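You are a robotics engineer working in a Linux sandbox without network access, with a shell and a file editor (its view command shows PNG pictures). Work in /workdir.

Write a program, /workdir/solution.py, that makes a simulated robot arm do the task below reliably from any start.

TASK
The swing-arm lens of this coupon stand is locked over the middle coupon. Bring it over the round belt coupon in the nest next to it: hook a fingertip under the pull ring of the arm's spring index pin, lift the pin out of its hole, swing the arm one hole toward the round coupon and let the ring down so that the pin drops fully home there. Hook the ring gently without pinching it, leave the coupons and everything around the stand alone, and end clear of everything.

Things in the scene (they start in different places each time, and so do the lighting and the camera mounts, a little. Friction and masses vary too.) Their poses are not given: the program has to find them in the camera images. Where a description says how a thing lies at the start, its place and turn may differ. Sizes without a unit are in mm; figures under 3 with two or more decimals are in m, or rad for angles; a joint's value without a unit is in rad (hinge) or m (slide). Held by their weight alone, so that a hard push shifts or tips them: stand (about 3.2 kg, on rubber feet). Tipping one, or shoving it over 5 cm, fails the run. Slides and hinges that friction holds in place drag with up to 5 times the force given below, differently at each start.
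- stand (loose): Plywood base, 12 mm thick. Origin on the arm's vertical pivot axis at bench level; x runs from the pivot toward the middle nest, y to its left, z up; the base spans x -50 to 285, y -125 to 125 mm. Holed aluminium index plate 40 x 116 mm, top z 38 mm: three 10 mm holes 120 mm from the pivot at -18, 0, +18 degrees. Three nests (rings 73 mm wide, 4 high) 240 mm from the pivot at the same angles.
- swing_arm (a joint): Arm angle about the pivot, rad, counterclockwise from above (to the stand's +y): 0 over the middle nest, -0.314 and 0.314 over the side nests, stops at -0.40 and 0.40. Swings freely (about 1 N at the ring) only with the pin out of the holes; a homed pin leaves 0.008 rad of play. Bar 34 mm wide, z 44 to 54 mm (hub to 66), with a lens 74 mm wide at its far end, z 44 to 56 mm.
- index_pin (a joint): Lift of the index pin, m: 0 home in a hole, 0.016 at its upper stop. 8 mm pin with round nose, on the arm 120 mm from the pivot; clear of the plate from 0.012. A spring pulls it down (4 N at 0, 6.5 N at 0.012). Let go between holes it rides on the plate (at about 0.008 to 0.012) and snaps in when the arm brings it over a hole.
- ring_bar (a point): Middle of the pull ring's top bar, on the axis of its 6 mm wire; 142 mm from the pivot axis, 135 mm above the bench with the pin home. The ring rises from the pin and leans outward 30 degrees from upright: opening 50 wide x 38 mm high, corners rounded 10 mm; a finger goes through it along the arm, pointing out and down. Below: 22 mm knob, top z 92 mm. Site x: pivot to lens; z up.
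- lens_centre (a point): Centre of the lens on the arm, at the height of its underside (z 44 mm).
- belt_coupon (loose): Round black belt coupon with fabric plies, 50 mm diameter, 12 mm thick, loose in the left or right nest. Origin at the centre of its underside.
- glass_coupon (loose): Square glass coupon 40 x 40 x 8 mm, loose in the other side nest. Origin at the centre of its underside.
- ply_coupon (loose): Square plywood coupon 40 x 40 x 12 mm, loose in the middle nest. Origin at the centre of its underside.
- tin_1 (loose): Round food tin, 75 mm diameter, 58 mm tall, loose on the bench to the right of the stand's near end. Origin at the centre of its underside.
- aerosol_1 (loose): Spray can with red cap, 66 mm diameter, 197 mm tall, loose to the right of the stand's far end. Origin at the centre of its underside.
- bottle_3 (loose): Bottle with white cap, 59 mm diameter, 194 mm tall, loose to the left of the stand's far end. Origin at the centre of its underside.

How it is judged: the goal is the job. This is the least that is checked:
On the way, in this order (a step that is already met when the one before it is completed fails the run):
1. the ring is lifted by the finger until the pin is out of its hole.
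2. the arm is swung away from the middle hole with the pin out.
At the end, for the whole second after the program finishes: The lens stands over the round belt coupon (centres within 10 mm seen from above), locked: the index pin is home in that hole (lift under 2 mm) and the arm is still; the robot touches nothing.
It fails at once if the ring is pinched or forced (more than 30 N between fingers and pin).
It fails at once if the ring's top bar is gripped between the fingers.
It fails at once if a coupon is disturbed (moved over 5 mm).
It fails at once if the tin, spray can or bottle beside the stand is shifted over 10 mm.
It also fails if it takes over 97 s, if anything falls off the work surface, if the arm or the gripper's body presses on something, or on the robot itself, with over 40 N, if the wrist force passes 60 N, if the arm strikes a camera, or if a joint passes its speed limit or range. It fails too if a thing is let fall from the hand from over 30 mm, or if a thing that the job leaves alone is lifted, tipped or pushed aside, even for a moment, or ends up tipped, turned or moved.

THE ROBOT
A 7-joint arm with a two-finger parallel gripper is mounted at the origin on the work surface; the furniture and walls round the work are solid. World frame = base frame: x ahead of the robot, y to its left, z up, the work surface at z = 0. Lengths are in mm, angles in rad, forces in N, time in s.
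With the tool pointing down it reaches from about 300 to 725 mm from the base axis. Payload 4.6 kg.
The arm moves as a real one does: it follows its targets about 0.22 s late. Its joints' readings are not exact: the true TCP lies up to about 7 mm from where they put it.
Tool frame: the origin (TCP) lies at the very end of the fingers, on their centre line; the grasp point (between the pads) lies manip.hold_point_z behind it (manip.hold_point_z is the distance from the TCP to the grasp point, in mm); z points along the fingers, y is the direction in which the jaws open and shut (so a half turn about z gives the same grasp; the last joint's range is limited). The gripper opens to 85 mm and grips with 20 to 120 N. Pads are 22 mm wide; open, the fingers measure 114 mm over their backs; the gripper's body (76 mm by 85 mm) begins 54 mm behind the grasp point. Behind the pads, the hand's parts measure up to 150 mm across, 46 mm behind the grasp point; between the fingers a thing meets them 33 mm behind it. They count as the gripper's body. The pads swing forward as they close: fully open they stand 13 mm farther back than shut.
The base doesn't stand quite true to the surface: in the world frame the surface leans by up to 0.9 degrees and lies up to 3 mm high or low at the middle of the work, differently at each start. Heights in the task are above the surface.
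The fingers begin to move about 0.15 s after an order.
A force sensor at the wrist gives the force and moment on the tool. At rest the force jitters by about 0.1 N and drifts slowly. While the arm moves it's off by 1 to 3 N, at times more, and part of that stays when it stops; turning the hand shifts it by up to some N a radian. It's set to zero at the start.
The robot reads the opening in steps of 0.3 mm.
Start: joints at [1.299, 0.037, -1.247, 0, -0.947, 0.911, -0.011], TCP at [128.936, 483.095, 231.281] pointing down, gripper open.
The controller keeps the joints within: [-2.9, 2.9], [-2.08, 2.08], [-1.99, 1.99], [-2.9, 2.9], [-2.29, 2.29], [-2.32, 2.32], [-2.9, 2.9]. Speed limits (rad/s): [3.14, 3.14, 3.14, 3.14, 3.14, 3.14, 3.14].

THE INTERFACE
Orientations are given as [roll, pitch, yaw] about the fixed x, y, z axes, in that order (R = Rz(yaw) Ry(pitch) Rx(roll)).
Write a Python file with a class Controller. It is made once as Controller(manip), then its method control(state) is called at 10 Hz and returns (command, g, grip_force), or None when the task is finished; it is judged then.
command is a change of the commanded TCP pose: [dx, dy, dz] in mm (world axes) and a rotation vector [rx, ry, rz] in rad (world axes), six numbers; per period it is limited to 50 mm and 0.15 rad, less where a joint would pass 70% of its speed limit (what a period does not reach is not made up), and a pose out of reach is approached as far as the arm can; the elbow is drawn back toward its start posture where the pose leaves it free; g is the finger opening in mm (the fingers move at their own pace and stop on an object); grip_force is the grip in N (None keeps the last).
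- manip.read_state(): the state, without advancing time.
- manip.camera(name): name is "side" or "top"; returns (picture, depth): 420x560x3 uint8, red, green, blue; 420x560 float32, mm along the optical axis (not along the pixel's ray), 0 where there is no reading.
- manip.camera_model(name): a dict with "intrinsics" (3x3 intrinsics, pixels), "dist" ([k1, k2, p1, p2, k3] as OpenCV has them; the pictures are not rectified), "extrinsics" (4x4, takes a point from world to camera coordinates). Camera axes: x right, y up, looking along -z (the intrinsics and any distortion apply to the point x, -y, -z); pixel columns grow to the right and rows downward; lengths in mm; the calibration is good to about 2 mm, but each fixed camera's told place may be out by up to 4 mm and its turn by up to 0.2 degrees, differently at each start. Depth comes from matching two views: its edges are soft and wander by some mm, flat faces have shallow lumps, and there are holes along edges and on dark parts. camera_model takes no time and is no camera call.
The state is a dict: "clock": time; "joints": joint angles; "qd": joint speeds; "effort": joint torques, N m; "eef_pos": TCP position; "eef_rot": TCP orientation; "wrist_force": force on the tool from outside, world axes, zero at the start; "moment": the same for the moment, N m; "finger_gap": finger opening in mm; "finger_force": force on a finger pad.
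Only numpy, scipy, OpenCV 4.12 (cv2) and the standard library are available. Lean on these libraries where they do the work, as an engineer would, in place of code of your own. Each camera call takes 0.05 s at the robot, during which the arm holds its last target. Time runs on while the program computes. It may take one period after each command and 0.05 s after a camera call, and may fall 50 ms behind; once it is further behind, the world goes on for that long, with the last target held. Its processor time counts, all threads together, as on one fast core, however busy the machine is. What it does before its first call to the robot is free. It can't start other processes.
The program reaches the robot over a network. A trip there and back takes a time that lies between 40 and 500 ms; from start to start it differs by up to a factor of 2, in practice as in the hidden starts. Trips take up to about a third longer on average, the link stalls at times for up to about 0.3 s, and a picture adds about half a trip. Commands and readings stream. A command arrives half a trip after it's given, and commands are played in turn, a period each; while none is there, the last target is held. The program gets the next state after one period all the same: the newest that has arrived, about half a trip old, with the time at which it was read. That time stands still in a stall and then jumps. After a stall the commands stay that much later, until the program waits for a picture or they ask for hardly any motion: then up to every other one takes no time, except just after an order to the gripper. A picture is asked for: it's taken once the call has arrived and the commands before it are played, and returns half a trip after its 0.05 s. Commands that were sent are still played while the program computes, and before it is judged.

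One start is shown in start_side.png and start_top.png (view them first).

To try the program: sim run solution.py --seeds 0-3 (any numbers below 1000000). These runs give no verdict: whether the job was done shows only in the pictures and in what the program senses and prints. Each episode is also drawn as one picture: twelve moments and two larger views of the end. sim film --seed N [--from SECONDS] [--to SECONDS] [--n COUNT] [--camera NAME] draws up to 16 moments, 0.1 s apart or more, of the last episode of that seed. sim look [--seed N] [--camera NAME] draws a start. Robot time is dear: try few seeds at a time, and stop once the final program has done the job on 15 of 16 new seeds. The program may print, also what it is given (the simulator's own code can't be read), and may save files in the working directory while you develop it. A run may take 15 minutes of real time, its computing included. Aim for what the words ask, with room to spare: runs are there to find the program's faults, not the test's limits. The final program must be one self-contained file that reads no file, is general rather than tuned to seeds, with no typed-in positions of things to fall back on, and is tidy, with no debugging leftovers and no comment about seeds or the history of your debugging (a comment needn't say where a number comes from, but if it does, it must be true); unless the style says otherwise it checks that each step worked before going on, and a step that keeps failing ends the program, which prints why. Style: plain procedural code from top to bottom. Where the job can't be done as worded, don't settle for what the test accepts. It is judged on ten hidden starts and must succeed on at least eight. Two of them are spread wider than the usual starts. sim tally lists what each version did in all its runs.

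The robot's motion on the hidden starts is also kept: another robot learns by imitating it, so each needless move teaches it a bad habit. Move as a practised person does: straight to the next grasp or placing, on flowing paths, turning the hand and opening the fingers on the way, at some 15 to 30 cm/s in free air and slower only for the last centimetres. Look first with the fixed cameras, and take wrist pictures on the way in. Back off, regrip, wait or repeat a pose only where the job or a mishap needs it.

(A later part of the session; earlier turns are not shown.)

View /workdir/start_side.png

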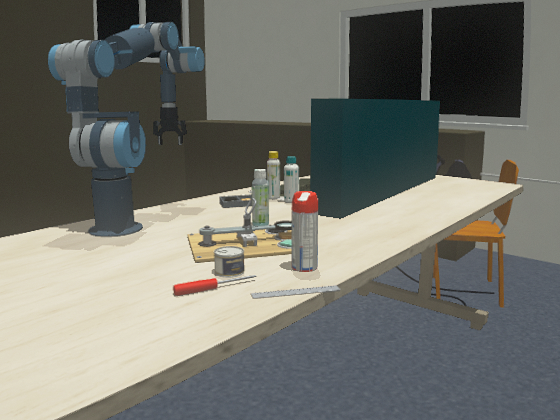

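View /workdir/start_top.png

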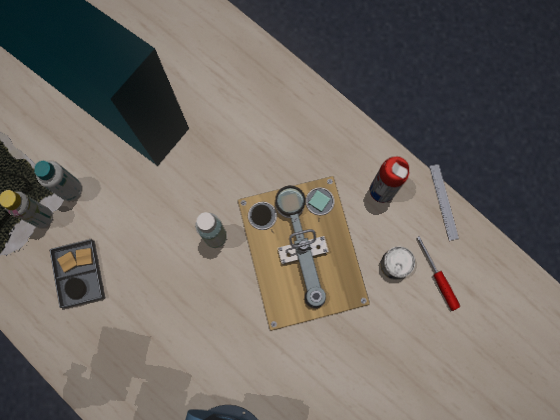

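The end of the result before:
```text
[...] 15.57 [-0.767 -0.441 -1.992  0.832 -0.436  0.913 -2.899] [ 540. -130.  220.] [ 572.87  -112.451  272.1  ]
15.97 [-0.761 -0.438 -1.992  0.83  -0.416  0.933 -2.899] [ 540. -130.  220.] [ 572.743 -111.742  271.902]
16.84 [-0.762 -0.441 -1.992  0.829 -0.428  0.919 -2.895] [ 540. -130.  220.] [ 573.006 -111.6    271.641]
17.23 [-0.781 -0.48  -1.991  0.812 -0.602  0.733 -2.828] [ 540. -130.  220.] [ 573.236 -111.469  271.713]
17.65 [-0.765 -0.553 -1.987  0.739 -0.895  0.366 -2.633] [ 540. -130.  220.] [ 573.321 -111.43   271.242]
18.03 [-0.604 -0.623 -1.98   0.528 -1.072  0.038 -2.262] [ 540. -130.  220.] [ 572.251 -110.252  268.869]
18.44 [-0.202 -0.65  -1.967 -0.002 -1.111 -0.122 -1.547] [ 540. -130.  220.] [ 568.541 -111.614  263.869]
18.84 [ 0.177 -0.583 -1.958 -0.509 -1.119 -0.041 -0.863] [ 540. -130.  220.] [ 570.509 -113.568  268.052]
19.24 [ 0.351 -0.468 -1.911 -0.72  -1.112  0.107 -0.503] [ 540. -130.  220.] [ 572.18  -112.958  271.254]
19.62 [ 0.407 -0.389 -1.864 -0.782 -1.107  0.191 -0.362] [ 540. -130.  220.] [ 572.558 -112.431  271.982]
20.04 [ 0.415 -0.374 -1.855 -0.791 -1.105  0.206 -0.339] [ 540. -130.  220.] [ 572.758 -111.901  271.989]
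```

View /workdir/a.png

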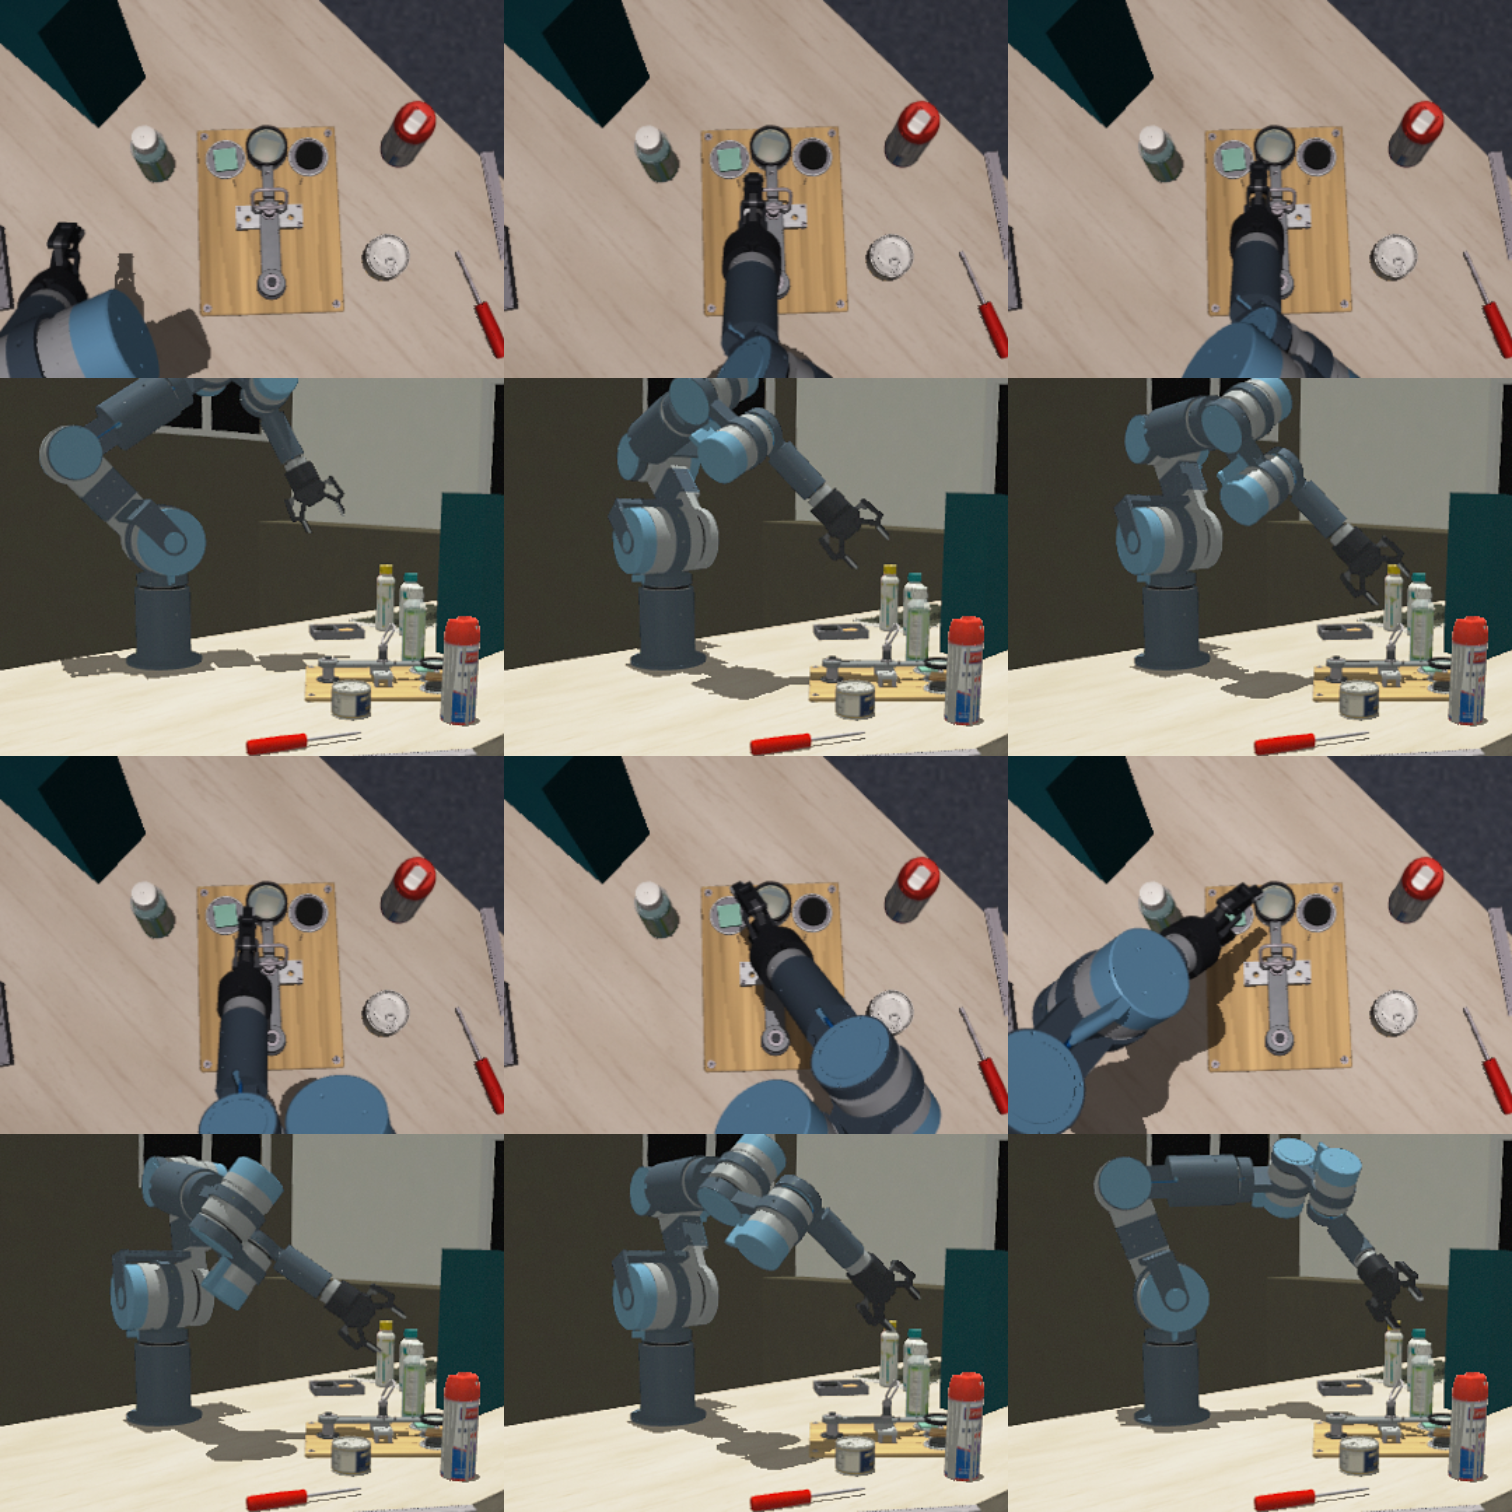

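```bash
cd /workdir; cat > ik.py <<'E'
import numpy as np,pickle,itertools
from scipy.spatial.transform import Rotation as Rot
from scipy.optimize import minimize
np.set_printoptions(precision=2,suppress=True,linewidth=170)
Z=np.array([0,0,1.]);Y=np.array([0,1.,0]);AX=[Z,Y,-Y,Z,-Y,Y,Z]
L=np.array([[0,12.84,295.29],[0,0,277.35],[0,0,395.86],[0,-7.2,0],[0,0,139.3],[0,0,367.77],[0,0,0]])
LIM=np.array([2.9,2.08,1.99,2.9,2.29,2.32,2.9]);Q0=np.array([1.299,0.037,-1.247,0,-0.947,0.911,-0.011])
def fk(q):
    C=np.eye(3);p=np.zeros(3);o=[];a=[]
    for i in range(7):
        o.append(p);a.append(C@AX[i]);C=C@Rot.from_rotvec(q[i]*AX[i]).as_matrix();p=p+C@L[i]
    J=np.array([np.r_[np.cross(a[i],p-o[i])/1000,a[i]] for i in range(7)]).T
    return p,C@np.diag([-1,-1,1.]),J,o
def err(q,p,R):
    P,C,J,_=fk(q);return np.r_[(p-P)/1000,Rot.from_matrix(R@C.T).as_rotvec()],J
def ik(q,p,R):
    r=minimize(lambda q:(((q-Q0)**2).sum(),2*(q-Q0)),q,jac=True,bounds=list(zip(-LIM,LIM)),constraints=dict(type='eq',fun=lambda q:err(q,p,R)[0],jac=lambda q:-err(q,p,R)[1]),method='SLSQP')
    return r.x,np.abs(err(r.x,p,R)[0]).max()<1e-4
def ori(yaw,dip,f=1):
    z=np.array([np.cos(dip),0,-np.sin(dip)]);y=f*np.array([np.sin(dip),0,np.cos(dip)])
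    return Rot.from_euler('z',yaw).as_matrix()@np.c_[np.cross(y,z),y,z]
if __name__=='__main__':
  log,pics=pickle.load(open('data/kin.pkl','rb'))
  for s,_,_ in pics:
    print(s['joints'],ik(s['joints'],s['eef_pos'],Rot.from_euler('xyz',s['eef_rot']).as_matrix()),fk(s['joints'])[0]-s['eef_pos'])
  for dip in (40,45):
   for px,py in [(360,-90),(360,-200),(420,-140),(480,-140)]:
    for yaw in (-48,-30,-15,0,15,30,48):
      y=np.radians(yaw);R=ori(y,np.radians(dip));o=[]
      for back in (0,50):
        p=np.array([px+142*np.cos(y),py+142*np.sin(y),135])+R@[0,30,33-back]
        o+=list(ik(np.array([-.3,-.3,-1.8,0,-1.2,0,-1.57]),p,R))
      print(dip,px,py,yaw,*o)
E
python3 ik.py
```

```text
[ 0.56 -0.79 -1.73 -0.27 -1.22  0.51 -1.12] (array([ 0.56, -0.78, -1.72, -0.27, -1.24,  0.49, -1.12]), np.True_) [-0.  0.  0.]
[-0.77 -0.76 -1.97  0.53 -1.24  0.1  -2.3 ] (array([-0.76, -0.78, -1.99,  0.53, -1.21,  0.13, -2.3 ]), np.True_) [-0. -0.  0.]
[-0.68 -0.52 -1.98  0.53 -1.35 -0.28 -2.36] (array([-0.68, -0.52, -1.99,  0.53, -1.34, -0.26, -2.36]), np.True_) [-0. -0.  0.]
[-0.88 -0.23 -1.99  0.98 -2.02 -1.14 -2.9 ] (array([-0.88, -0.22, -1.99,  0.98, -2.03, -1.15, -2.9 ]), np.False_) [ 0.  0. -0.]
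[-0.76 -0.44 -1.99  0.83 -0.42  0.93 -2.9 ] (array([-0.76, -0.44, -1.99,  0.83, -0.43,  0.92, -2.9 ]), np.True_) [0. 0. 0.]
[ 0.42 -0.37 -1.85 -0.79 -1.11  0.21 -0.34] (array([ 0.4 , -0.41, -1.9 , -0.79, -1.01,  0.29, -0.35]), np.True_) [ 0. -0.  0.]
40 360 -90 -48 [ 0.23 -0.11 -1.99 -1.   -2.29 -1.56 -0.05] False [ 0.26 -0.35 -1.99 -0.85 -2.29 -1.44 -0.23] False
40 360 -90 -30 [ 0.18  0.07 -1.99 -1.02 -2.27 -1.71 -0.16] False [ 0.17 -0.21 -1.99 -0.74 -2.29 -1.6  -0.51] False
40 360 -90 -15 [-0.25 -0.28 -1.99 -0.01 -1.72 -1.16 -1.56] True [-0.25 -0.36 -1.99 -0.01 -1.96 -1.32 -1.56] True
40 360 -90 0 [-0.73 -0.02 -1.99  0.95 -2.19 -1.55 -2.9 ] False [-0.71 -0.24 -1.99  0.74 -2.29 -1.55 -2.62] False
40 360 -90 15 [-0.79 -0.21 -1.99  0.88 -1.91 -1.   -2.9 ] False [-0.89 -0.31 -1.99  0.87 -2.02 -0.98 -2.9 ] False
40 360 -90 30 [-0.81 -0.37 -1.99  0.84 -1.78 -0.79 -2.9 ] False [-0.88 -0.47 -1.99  0.83 -1.8  -0.71 -2.9 ] False
40 360 -90 48 [-0.71 -0.56 -1.99  0.75 -1.97 -0.99 -2.9 ] False [-0.76 -0.62 -1.99  0.74 -1.91 -0.85 -2.9 ] False
40 360 -200 -48 [-0.11 -0.11 -1.99 -0.86 -1.67 -0.93 -0.33] True [-0.04 -0.2  -1.99 -0.82 -1.86 -1.01 -0.37] True
40 360 -200 -30 [-0.51 -0.3  -1.99 -0.01 -1.41 -0.84 -1.55] True [-0.51 -0.4  -1.99 -0.01 -1.62 -0.93 -1.55] True
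40 360 -200 -15 [-0.91 -0.18 -1.99  0.77 -1.63 -0.9  -2.65] True [-0.97 -0.27 -1.99  0.74 -1.83 -1.   -2.63] True
40 360 -200 0 [-0.99 -0.21 -1.99  0.87 -1.59 -0.67 -2.9 ] False [-1.09 -0.31 -1.99  0.87 -1.74 -0.69 -2.9 ] False
40 360 -200 15 [-0.96 -0.31 -1.99  0.83 -1.5  -0.47 -2.9 ] False [-1.03 -0.4  -1.99  0.83 -1.57 -0.43 -2.9 ] False
40 360 -200 30 [-0.93 -0.39 -1.99  0.81 -1.51 -0.4  -2.9 ] False [-0.99 -0.46 -1.99  0.8  -1.53 -0.34 -2.9 ] False
40 360 -200 48 [-0.85 -0.53 -1.99  0.72 -1.65 -0.65 -2.9 ] False [-0.89 -0.58 -1.99  0.72 -1.62 -0.56 -2.9 ] False
40 420 -140 -48 [ 0.08 -0.13 -1.99 -0.9  -1.36 -0.46 -0.2 ] True [ 0.17 -0.23 -1.99 -0.86 -1.51 -0.48 -0.22] True
40 420 -140 -30 [-0.07 -0.21 -1.99 -0.61 -1.31 -0.67 -0.76] True [-0.01 -0.31 -1.99 -0.58 -1.5  -0.75 -0.78] True
40 420 -140 -15 [-0.46 -0.28 -1.99  0.27 -1.22 -0.63 -1.93] True [-0.48 -0.39 -1.99  0.26 -1.42 -0.72 -1.92] True
40 420 -140 0 [-0.71 -0.19 -1.99  0.79 -1.36 -0.59 -2.69] True [-0.79 -0.29 -1.99  0.76 -1.56 -0.65 -2.68] True
40 420 -140 15 [-0.79 -0.24 -1.99  0.87 -1.37 -0.43 -2.9 ] False [-0.88 -0.33 -1.99  0.87 -1.49 -0.42 -2.9 ] False
40 420 -140 30 [-0.82 -0.35 -1.99  0.83 -1.37 -0.38 -2.9 ] False [-0.79 -0.55 -1.99  0.74 -1.65 -0.76 -2.9 ] False
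40 420 -140 48 [-0.76 -0.5  -1.99  0.74 -1.58 -0.63 -2.9 ] False [-0.8  -0.56 -1.99  0.73 -1.54 -0.52 -2.9 ] False
40 480 -140 -48 [ 0.01 -0.13 -1.99 -0.88 -0.83 -0.   -0.26] True [ 0.1  -0.23 -1.99 -0.85 -1.01 -0.04 -0.28] True
40 480 -140 -30 [-0.1  -0.18 -1.99 -0.6  -0.85 -0.26 -0.77] True [-0.04 -0.29 -1.99 -0.57 -1.07 -0.35 -0.79] True
40 480 -140 -15 [-0.33 -0.22 -1.99  0.11 -0.78 -0.28 -1.71] True [-0.34 -0.35 -1.99  0.1  -1.01 -0.37 -1.7 ] True
40 480 -140 0 [-0.53 -0.19 -1.99  0.68 -0.85 -0.19 -2.5 ] True [-0.61 -0.3  -1.99  0.66 -1.07 -0.28 -2.49] True
40 480 -140 15 [-0.61 -0.16 -1.99  0.87 -0.82  0.05 -2.87] True [-0.71 -0.26 -1.99  0.84 -1.01  0.01 -2.86] True
40 480 -140 30 [-0.74 -0.3  -1.99  0.85 -1.07 -0.13 -2.9 ] False [-0.76 -0.5  -1.99  0.74 -1.31 -0.5  -2.9 ] False
40 480 -140 48 [-0.73 -0.46 -1.99  0.75 -1.32 -0.44 -2.9 ] False [-0.78 -0.52 -1.99  0.74 -1.3  -0.33 -2.9 ] False
45 360 -90 -48 [ 0.18 -0.2  -1.99 -0.78 -1.65 -0.62 -0.25] True [ 0.27 -0.33 -1.99 -0.75 -1.73 -0.55 -0.27] True
45 360 -90 -30 [ 0.05 -0.27 -1.99 -0.56 -1.62 -0.81 -0.74] True [ 0.11 -0.39 -1.99 -0.54 -1.76 -0.82 -0.75] True
45 360 -90 -15 [-0.26 -0.36 -1.99 -0.   -1.51 -0.78 -1.56] True [-0.26 -0.49 -1.99 -0.   -1.66 -0.8  -1.56] True
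45 360 -90 0 [-0.57 -0.3  -1.99  0.54 -1.62 -0.78 -2.38] True [-0.63 -0.42 -1.99  0.53 -1.76 -0.8  -2.37] True
45 360 -90 15 [-0.7  -0.25 -1.99  0.75 -1.66 -0.64 -2.81] True [-0.79 -0.37 -1.99  0.73 -1.77 -0.59 -2.8 ] True
45 360 -90 30 [-0.76 -0.39 -1.99  0.8  -1.66 -0.6  -2.9 ] False [-0.83 -0.5  -1.99  0.8  -1.67 -0.5  -2.9 ] False
45 360 -90 48 [-0.67 -0.56 -1.99  0.72 -1.86 -0.84 -2.9 ] False [-0.73 -0.62 -1.99  0.71 -1.8  -0.69 -2.9 ] False
45 360 -200 -48 [-0.25 -0.28 -1.99 -0.57 -1.3  -0.48 -0.72] True [-0.18 -0.4  -1.99 -0.56 -1.44 -0.49 -0.72] True
45 360 -200 -30 [-0.52 -0.35 -1.99 -0.01 -1.23 -0.51 -1.56] True [-0.52 -0.47 -1.99 -0.01 -1.38 -0.54 -1.56] True
45 360 -200 -15 [-0.76 -0.31 -1.99  0.49 -1.29 -0.48 -2.29] True [-0.83 -0.44 -1.99  0.48 -1.44 -0.49 -2.29] True
45 360 -200 0 [-0.89 -0.27 -1.99  0.71 -1.32 -0.33 -2.73] True [-0.98 -0.39 -1.99  0.7  -1.44 -0.3  -2.72] True
45 360 -200 15 [-0.93 -0.33 -1.99  0.79 -1.34 -0.26 -2.9 ] False [-1.01 -0.43 -1.99  0.79 -1.4  -0.2  -2.9 ] False
45 360 -200 30 [-0.84 -0.49 -1.99  0.69 -1.57 -0.65 -2.9 ] False [-0.88 -0.58 -1.99  0.69 -1.57 -0.55 -2.9 ] False
45 360 -200 48 [-0.82 -0.52 -1.99  0.7  -1.55 -0.52 -2.9 ] False [-0.86 -0.58 -1.99  0.69 -1.51 -0.41 -2.9 ] False
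45 420 -140 -48 [-0.04 -0.24 -1.99 -0.7  -1.07 -0.16 -0.47] True [ 0.04 -0.35 -1.99 -0.68 -1.2  -0.15 -0.48] True
45 420 -140 -30 [-0.18 -0.29 -1.99 -0.37 -1.04 -0.32 -1.04] True [-0.14 -0.41 -1.99 -0.36 -1.2  -0.35 -1.05] True
45 420 -140 -15 [-0.4  -0.32 -1.99  0.15 -1.01 -0.32 -1.78] True [-0.42 -0.44 -1.99  0.15 -1.18 -0.36 -1.78] True
45 420 -140 0 [-0.57 -0.28 -1.99  0.55 -1.06 -0.25 -2.4 ] True [-0.64 -0.4  -1.99  0.55 -1.22 -0.26 -2.39] True
45 420 -140 15 [-0.66 -0.25 -1.99  0.73 -1.06 -0.05 -2.77] True [-0.75 -0.36 -1.99  0.72 -1.17 -0.03 -2.77] True
45 420 -140 30 [-0.77 -0.36 -1.99  0.8  -1.22 -0.18 -2.9 ] False [-0.76 -0.55 -1.99  0.71 -1.45 -0.51 -2.9 ] False
45 420 -140 48 [-0.72 -0.5  -1.99  0.71 -1.46 -0.48 -2.9 ] False [-0.77 -0.56 -1.99  0.71 -1.42 -0.36 -2.9 ] False
45 480 -140 -48 [-0.07 -0.11 -1.91 -0.71 -0.79  0.08 -0.46] True [ 0.   -0.24 -1.93 -0.69 -0.86  0.12 -0.48] True
45 480 -140 -30 [-0.17 -0.18 -1.94 -0.4  -0.71 -0.05 -0.99] True [-0.14 -0.33 -1.98 -0.39 -0.8  -0.02 -1.01] True
45 480 -140 -15 [-0.31 -0.23 -1.99  0.06 -0.57  0.02 -1.66] True [-0.32 -0.36 -1.99  0.06 -0.77 -0.05 -1.66] True
45 480 -140 0 [-0.43 -0.22 -1.99  0.48 -0.58  0.11 -2.27] True [-0.49 -0.34 -1.99  0.47 -0.78  0.05 -2.26] True
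45 480 -140 15 [-0.49 -0.19 -1.99  0.7  -0.54  0.3  -2.67] True [-0.58 -0.31 -1.99  0.68 -0.72  0.28 -2.66] True
45 480 -140 30 [-0.68 -0.29 -1.99  0.81 -0.87  0.11 -2.9 ] False [-0.76 -0.39 -1.99  0.8  -0.93  0.15 -2.9 ] False
45 480 -140 48 [-0.69 -0.45 -1.99  0.72 -1.19 -0.26 -2.9 ] False [-0.74 -0.52 -1.99  0.71 -1.17 -0.16 -2.9 ] False
```

```bash
cd /workdir; cat > vis.py <<'E'
import cv2
import numpy as np
from scipy.ndimage import gaussian_filter1d, map_coordinates
from scipy.optimize import least_squares
from scipy.spatial.transform import Rotation

# The stand in its own frame (mm, rad).
BASE_X, BASE_Y, BASE_TOP = (-50.0, 285.0), (-125.0, 125.0), 12.0
HOLE_STEP = np.radians(18)
NEST_REACH, NEST_RADIUS, NEST_TOP = 240.0, 36.5, 16.0
LENS_RIM, LENS_TOP = 34.5, 56.0
CAMERA_FLIP = np.array([1.0, -1.0, -1.0])


def turn_z(angle):
    return Rotation.from_rotvec([0, 0, angle])


def to_world(stand, points):
    origin, turn = stand
    return origin + np.asarray(points, float) @ turn.as_matrix().T


def sample(image, model, points):
    """The values of a one-channel picture where the world points are seen."""
    ext = model["extrinsics"]
    seen = (points.reshape(-1, 3) @ ext[:3, :3].T + ext[:3, 3]) * CAMERA_FLIP
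    pixels = cv2.projectPoints(seen, np.zeros(3), np.zeros(3), model["intrinsics"], model["dist"])[0][:, 0]
    return map_coordinates(image, pixels.T[::-1], order=1, mode="nearest").reshape(points.shape[:-1])


def point_cloud(depth, model):
    rows, cols = np.nonzero(depth > 0)
    pixels = np.c_[cols, rows].astype(np.float32)[:, None]
    rays = cv2.undistortPoints(pixels, model["intrinsics"], model["dist"])[:, 0]
    seen = np.c_[rays, np.ones(len(rays))] * depth[rows, cols][:, None] * CAMERA_FLIP
    ext = model["extrinsics"]
    return (seen - ext[:3, 3]) @ ext[:3, :3]


def fit_bench(cloud):
    """Coefficients of the bench plane z = a x + b y + c as the depth picture has it."""
    near = cloud[np.abs(cloud[:, 2]) < 30][::7]
    terms = np.c_[near[:, :2], np.ones(len(near))]
    keep = np.ones(len(near), bool)
    for band in (12, 8, 5, 5, 5):
        plane = np.linalg.lstsq(terms[keep], near[keep, 2], rcond=None)[0]
        keep = np.abs(terms @ plane - near[:, 2]) < band
    return plane


def stand_relief(x, y):
    """Height of the stand over points of its own frame, with the arm in the middle."""
    height = BASE_TOP * ((x > BASE_X[0]) & (x < BASE_X[1]) & (np.abs(y) < BASE_Y[1]))
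    height[(np.abs(x - 118) < 20) & (np.abs(y) < 58)] = 38
    height[(x > 0) & (x < NEST_REACH) & (np.abs(y) < 17)] = 54
    height[np.hypot(x - NEST_REACH, y) < 37] = LENS_TOP
    height[np.hypot(x, y) < 24] = 66
    height[np.hypot(x - 120, y) < 14] = 70
    return height


def match_relief(cloud, plane):
    """Rough pivot x, y and heading of the stand, by matching its relief to a height map."""
    cell, reach, half = 5.0, 1000.0, 42
    size = int(2 * reach / cell)
    height = cloud[:, 2] - cloud[:, :2] @ plane[:2] - plane[2]
    keep = (np.abs(cloud[:, :2]).max(axis=1) < reach) & (height > -30)
    index = ((cloud[keep, :2] + reach) / cell).astype(int)
    corner = index.min(axis=0)
    index -= corner
    shape = tuple(index.max(axis=0) + 1)
    flat = np.ravel_multi_index(index.T, shape)
    total = np.bincount(flat, np.minimum(height[keep], 70), np.prod(shape))
    count = np.bincount(flat, minlength=np.prod(shape))
    relief = (total / np.maximum(count, 1)).reshape(shape).astype(np.float32)

    middle = np.mean(BASE_X)
    dx, dy = np.mgrid[-half:half + 1, -half:half + 1] * cell
    best = (-1.0,)
    for heading in np.radians(np.arange(-180, 180, 4)):
        c, s = np.cos(heading), np.sin(heading)
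        template = stand_relief(c * dx + s * dy + middle, c * dy - s * dx).astype(np.float32)
        _, score, _, (col, row) = cv2.minMaxLoc(cv2.matchTemplate(relief, template, cv2.TM_CCOEFF_NORMED))
        x, y = (corner + [row, col] + half + 0.5) * cell - reach
        best = max(best, (score, x - middle * c, y - middle * s, heading))
    print(best)
    return np.array(best[1:])


def plywood_outline():
    """Points where the plywood ends (base edge, side nests) and their normals, pointing off the wood."""
    points, normals = [], []
    for y in np.linspace(-110, 110, 30):
        points += [[BASE_X[0], y, BASE_TOP], [BASE_X[1], y, BASE_TOP]]
        normals += [[-1, 0, 0], [1, 0, 0]]
    for x in np.linspace(-35, 270, 40):
        points += [[x, BASE_Y[0], BASE_TOP], [x, BASE_Y[1], BASE_TOP]]
        normals += [[0, -1, 0], [0, 1, 0]]
    for side in (-1, 1):
        for angle in np.linspace(0.5, 3.6, 20):
            out = np.array([np.cos(angle), side * np.sin(angle), 0])
            points.append(turn_z(side * HOLE_STEP).apply([NEST_REACH, 0, NEST_TOP]) + NEST_RADIUS * out)
            normals.append(-out)
    return np.array(points, float), np.array(normals, float)


def find_stand(picture, depth, model):
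    """The stand's frame (origin, rotation), or None if its outline is not found."""
    cloud = point_cloud(depth, model)
    plane = fit_bench(cloud)
    pose = match_relief(cloud, plane)

    # Depth gives the bench's lean well but not its height, which is close to zero under the stand.
    lean = Rotation.from_rotvec([plane[1], -plane[0], 0])

    def frame(pose):
        turn = lean * turn_z(pose[2])
        return np.array([pose[0], pose[1], -turn.apply([np.mean(BASE_X), 0, 0])[2]]), turn

    colour = picture.astype(np.float32)
    yellow = (colour[..., 0] + colour[..., 1] - 2 * colour[..., 2]) / (colour.sum(axis=2) + 30)
    points, normals = plywood_outline()
    for span in (18, 8, 5):
        offsets = np.arange(-span, span + 0.1, 0.25)
        lines = to_world(frame(pose), points[:, None] + offsets[:, None] * normals[:, None])
        slope = gaussian_filter1d(sample(yellow, model, lines), 6, axis=1, order=1, mode="nearest")
        edges = lines[np.arange(len(lines)), slope.argmin(axis=1)]

        def misfit(pose):
            stand = frame(pose)
            return ((edges - to_world(stand, points)) * stand[1].apply(normals)).sum(axis=1)

        pose = least_squares(misfit, pose, loss="cauchy", f_scale=1.0, x_scale=[1, 1, 0.005]).x
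        print(pose,np.mean(np.abs(misfit(pose)) < 2.5),np.median(misfit(pose)))
    return frame(pose) if np.mean(np.abs(misfit(pose)) < 2.5) > 0.6 else None


def circle(angle, radius, height, around):
    """Points of a level circle about the place NEST_REACH from the pivot at the given arm angle."""
    return turn_z(angle).apply(np.c_[NEST_REACH + radius * np.cos(around), radius * np.sin(around), np.full(len(around), height)])


def belt_side(picture, model, stand):
    grey = picture.mean(axis=2)
    around = np.linspace(0, 2 * np.pi, 24, endpoint=False)
    right, left = (np.median(sample(grey, model, to_world(stand, circle(side * HOLE_STEP, 12, 22, around)))) for side in (-1, 1))
    print(right,left)
    return 1 if left < right else -1


def lens_angle(picture, model, stand):
    grey = picture.mean(axis=2)
    around = np.linspace(-2.2, 2.2, 60)
    angles = np.arange(-0.42, 0.42, 0.001)
    rim, glass = (sample(grey, model, to_world(stand, [circle(a, r, LENS_TOP, around) for a in angles])) for r in (LENS_RIM, LENS_RIM-7))
    contrast = gaussian_filter1d(((glass - rim) / (glass + rim + 20)).mean(axis=1), 2)
    print(contrast.max(),np.median(contrast))
    return angles[contrast.argmax()]
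E
cat > t.py <<'E'
from vis import *
import pickle,time
out=[]
for f in ['123833','135514','124387','146083']:
    d=pickle.load(open('data/g_%s.pkl'%f,'rb'));m=d['top_model'];im,dp=d['top'][0]
    t=time.process_time();st=find_stand(im,dp,m);print('t',time.process_time()-t,belt_side(im,m,st));t=time.process_time();print(lens_angle(im,m,st),time.process_time()-t)
    X,Y=np.meshgrid(np.arange(300,-70,-.5),np.arange(140,-140,-.5),indexing='ij');row=[]
    for z in (12,56):
        P=to_world(st,np.dstack([X,Y,X*0+z]));r=np.dstack([sample(im[...,k],m,P) for k in (2,1,0)]).copy()
        if z==12:
            for p in plywood_outline()[0]: cv2.circle(r,(int((140-p[1])*2),int((300-p[0])*2)),1,(0,0,255),-1)
        else:
            for q in (34.5,27.5):cv2.circle(r,(280,120),int(q*2),(0,0,255))
            cv2.circle(r,(280,600),3,(0,0,255))
        row.append(r)
    out.append(np.vstack(row))
cv2.imwrite('a.png',np.hstack(out))
E
python3 t.py
```

View /workdir/a.png

```text
(0.6619479656219482, np.float64(424.5517507272475), np.float64(-125.1126106915026), np.float64(-0.2792526803190927))
[ 4.23859174e+02 -1.27293900e+02 -2.92312503e-01] 0.9666666666666667 -0.011594818116775832
[ 4.23863706e+02 -1.27275550e+02 -2.92401204e-01] 0.9777777777777777 -0.004038103958060453
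[ 4.23864922e+02 -1.27271267e+02 -2.92431813e-01] 0.9777777777777777 -0.0016821313623841957
19.725427118466868 129.44121125093523
t 0.518435051 -1
0.5856686049968979 -0.017183419663772268
3.885780586188048e-16 0.06713558399999986
(0.7274265885353088, np.float64(404.5517507272475), np.float64(-109.8873893084974), np.float64(0.2792526803190927))
[ 3.98012861e+02 -1.07587747e+02  2.68580923e-01] 0.9611111111111111 -0.5173235358873718
[ 3.98021885e+02 -1.07606929e+02  2.68695734e-01] 0.9722222222222222 -0.49639207402039853
[ 3.98054524e+02 -1.07615146e+02  2.68745744e-01] 0.9666666666666667 -0.48537800981311807
120.35838715848507 16.625508009205472
t 0.4654787950000001 1
0.5418100375422442 -0.018681106281961853
0.005000000000000393 0.05788172899999999
(0.6403149962425232, np.float64(439.5517507272475), np.float64(-135.1126106915026), np.float64(-0.2792526803190927))
[ 4.40056124e+02 -1.42946600e+02 -2.45226868e-01] 0.9611111111111111 0.07686388240456951
[ 4.40029234e+02 -1.42966905e+02 -2.45252711e-01] 0.9833333333333333 0.02885593061424354
[ 4.40051356e+02 -1.42954545e+02 -2.45246567e-01] 0.9833333333333333 0.01815310780406794
16.10875984976454 125.2429589033413
t 0.4628054980000007 -1
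0.5762732477615131 -0.027285412195204188
-0.005999999999999617 0.05877465000000015
(0.6900888085365295, np.float64(405.28622409447064), np.float64(-165.69638566493472), np.float64(0.06981317007977318))
[ 4.07384567e+02 -1.66415321e+02  5.07930725e-02] 0.9555555555555556 -0.723908898249114
[ 4.07313498e+02 -1.66449808e+02  5.08530617e-02] 0.9666666666666667 -0.725986140510723
[ 4.07299314e+02 -1.66440681e+02  5.08800867e-02] 0.9666666666666667 -0.7374686779880867
18.70638822992406 134.35729838209625
t 0.46851960299999895 -1
0.4209847411037279 -0.017691340521012205
0.0020000000000003904 0.05866330000000097
```

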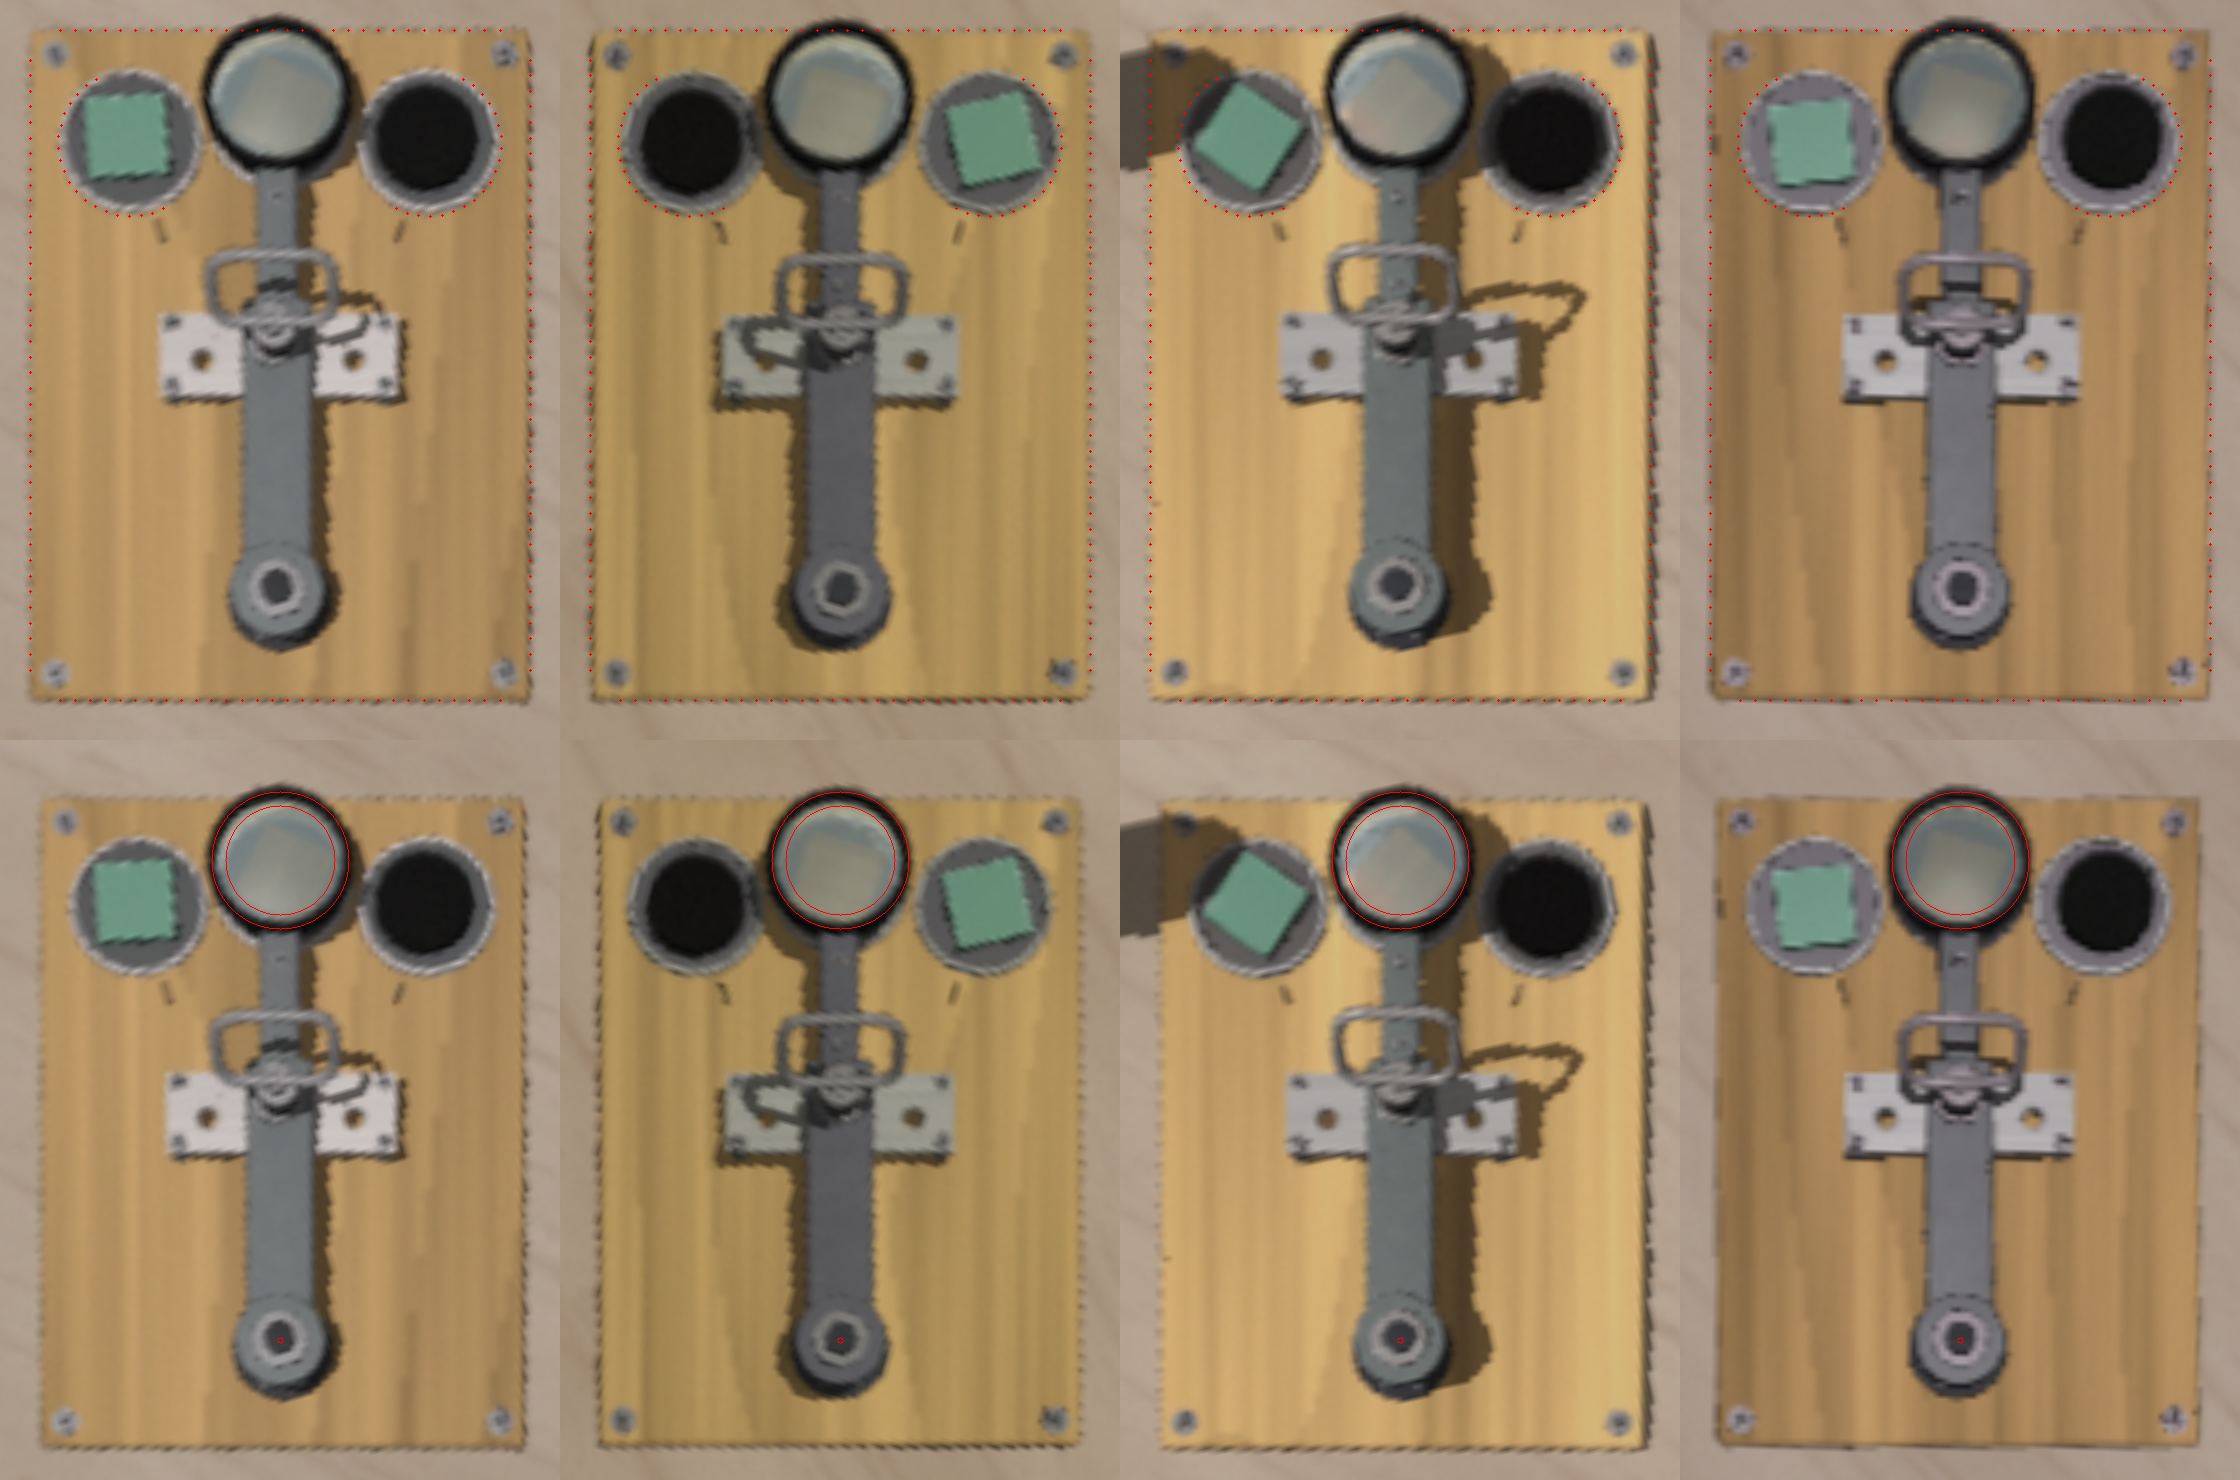

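```bash
cd /workdir; cat > mot1.py <<'E'

import pickle
from types import SimpleNamespace
DIP=np.radians(45); PERIOD=0.1
RING_BAR=np.array([142.,0,135]); ALONG=np.array([np.cos(DIP),0,-np.sin(DIP)]); ACROSS=np.array([np.sin(DIP),0,np.cos(DIP)]); UP=np.array([0,0,1.])
def hand_turn(heading,dip,roll):
    return Rotation.from_euler('ZYZ',np.stack(np.broadcast_arrays(heading,np.pi/2+dip,roll),-1))
def timing(points,limit,accel=500):
    ds=np.linalg.norm(np.diff(points,axis=0),axis=1); v=np.broadcast_to(limit,len(points)).astype(float); v[0]=v[-1]=0
    for i in range(len(ds)): v[i+1]=min(v[i+1],np.sqrt(v[i]**2+2*accel*ds[i]))
    for i in reversed(range(len(ds))): v[i]=min(v[i],np.sqrt(v[i+1]**2+2*accel*ds[i]))
    t=np.r_[0,np.cumsum(2*ds/(v[1:]+v[:-1]))]; n=int(np.ceil(t[-1]/PERIOD))
    return np.interp(np.linspace(0,t[-1],n+1)[1:],t,np.linspace(0,1,len(t)))
def step(r,p,R):
    c=np.r_[p-r.pos,(R*r.turn.inv()).as_rotvec()]; r.pos,r.turn=p,R
    r.state=yield c,85,None
    r.log.append((r.tag,r.state,p,R.as_rotvec()))
def wait(r,n):
    for i in range(n): yield from step(r,r.pos,r.turn)
def job(manip):
    state=manip.read_state()
    r=SimpleNamespace(state=state,pos=state['eef_pos'].copy(),turn=Rotation.from_euler('xyz',state['eef_rot']),log=[],tag='go',pics=[])
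    model=manip.camera_model('top'); pic,dp=manip.camera('top'); r.pics.append(('start',state,(pic,dp),None))
    stand=find_stand(pic,dp,model); side=belt_side(pic,model,stand)
    def snap(n): r.pics.append((n,r.state,manip.camera('top'),manip.camera('side')))
    heading=stand[1].as_euler('ZYX')[0]
    w=to_world(stand,[-68,0,0]); beta=heading+max(side,0)*HOLE_STEP-np.arctan2(w[1],w[0])
    roll=np.pi/2 if beta>np.radians(28) else -np.pi/2
    # depth: bar behind fingertip; gap: pad below bar
    def tcp(depth,gap): return RING_BAR+(depth+13)*ALONG+(42.7-3-gap)*ACROSS
    def pose(angle,p): return to_world(stand,turn_z(angle).apply(p)),stand[1]*hand_turn(angle,DIP,roll)
    def line(angle,a,b,v):
        for u in timing(np.linspace(a,b,100),v,200): yield from step(r,*pose(angle,a+u*(b-a)))
    e0=r.turn; h0=np.arctan2(r.pos[1],r.pos[0]); 
    roll0=(hand_turn(h0,np.pi/2,0).inv()*e0).as_rotvec()[2]
    print('roll0',roll0,'beta',beta,'side',side)
    roll=roll0+roll; 
    A=tcp(-12,11); p3,R3=pose(0,A); p2=pose(0,A-190*ALONG)[0]; p0=r.pos; p1=p0+(p2-p0)*0.45+[40,0,0]
    bez=lambda u:(1-u)**3*p0+3*u*(1-u)**2*p1+3*u*u*(1-u)*p2+u**3*p3
    U=np.linspace(0,1,400)[:,None]; pts=bez(U); rem=np.r_[np.cumsum(np.linalg.norm(np.diff(pts,axis=0),axis=1)[::-1])[::-1],0]
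    us=timing(pts,np.minimum(280,50+2*rem))
    fix=(R3*hand_turn(heading,DIP,roll).inv()).as_rotvec()
    for i,u in enumerate(us):
        s=min(1,(i+1)/(len(us)-4)); s=s*s*(3-2*s)
        yield from step(r,bez(u),Rotation.from_rotvec(s*fix)*hand_turn(h0+s*(heading-h0),np.pi/2+s*(DIP-np.pi/2),roll0+s*(roll-roll0)))
    yield from wait(r,8); snap('standoff'); print('err',r.state['eef_pos']-r.pos,r.state['joints'].round(2))
    r.tag='in'; B=tcp(24,11); yield from line(0,A,B,25); yield from wait(r,6); snap('in')
    r.tag='lift'; f0=r.state['wrist_force'].copy(); C=tcp(24,6); yield from line(0,B,C,15)
    p=C.copy()
    for i in range(120):
        f=r.state['wrist_force']-f0
        if -f[2]>9.5: break
        p=p+0.4*UP; yield from step(r,*pose(0,p))
    yield from wait(r,6); r.tag='back'
    yield from line(0,p,p-2*UP,5); p=p-2*UP
    yield from wait(r,6); snap('lifted'); r.tag='swing'
    for u in timing(np.linspace([0,0,0],[44.6,0,0],100),30,100): yield from step(r,*pose(u*side*HOLE_STEP,p))
    yield from wait(r,8); snap('swung'); print('lens',lens_angle(r.pics[-1][2][0],model,stand)); r.tag='down'
    a=side*HOLE_STEP
    yield from line(a,p,C,12); yield from line(a,C,B,20); yield from wait(r,4); snap('down');r.tag='out'
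    yield from line(a,B,tcp(-50,11),80); yield from wait(r,6); snap('end'); print('lens',lens_angle(r.pics[-1][2][0],model,stand))
    pickle.dump(dict(log=r.log,pics=r.pics,stand=stand,side=side,model=model,smodel=manip.camera_model('side'),roll=roll),open('/workdir/data/m_%d.pkl'%int(abs(model['extrinsics'][0][3])*1000),'wb'))
class Controller:
    def __init__(self,manip): self.job=job(manip); self.on=False
    def control(self,state):
        try:
            if not self.on: self.on=True; return next(self.job)
            return self.job.send(state)
        except StopIteration: return None
E
python3 - <<'E'
import numpy as np
from scipy.spatial.transform import Rotation as R
h0=1.31;e0=R.from_euler('xyz',[np.pi,0,1.31])
r0=(R.from_euler('ZYZ',[h0,np.pi,0]).inv()*e0).as_rotvec();print(r0)
for d in (np.pi/2,-np.pi/2): print(d,R.from_euler('ZYZ',[0,np.pi*.75,r0[2]+d]).as_matrix().round(2))
E
```

```text
[ 1.92367069e-16 -1.92367069e-16  3.14159265e+00]
1.5707963267948966 [[ 0.   -0.71  0.71]
 [-1.   -0.    0.  ]
 [ 0.   -0.71 -0.71]]
-1.5707963267948966 [[-0.    0.71  0.71]
 [ 1.    0.    0.  ]
 [-0.    0.71 -0.71]]
```

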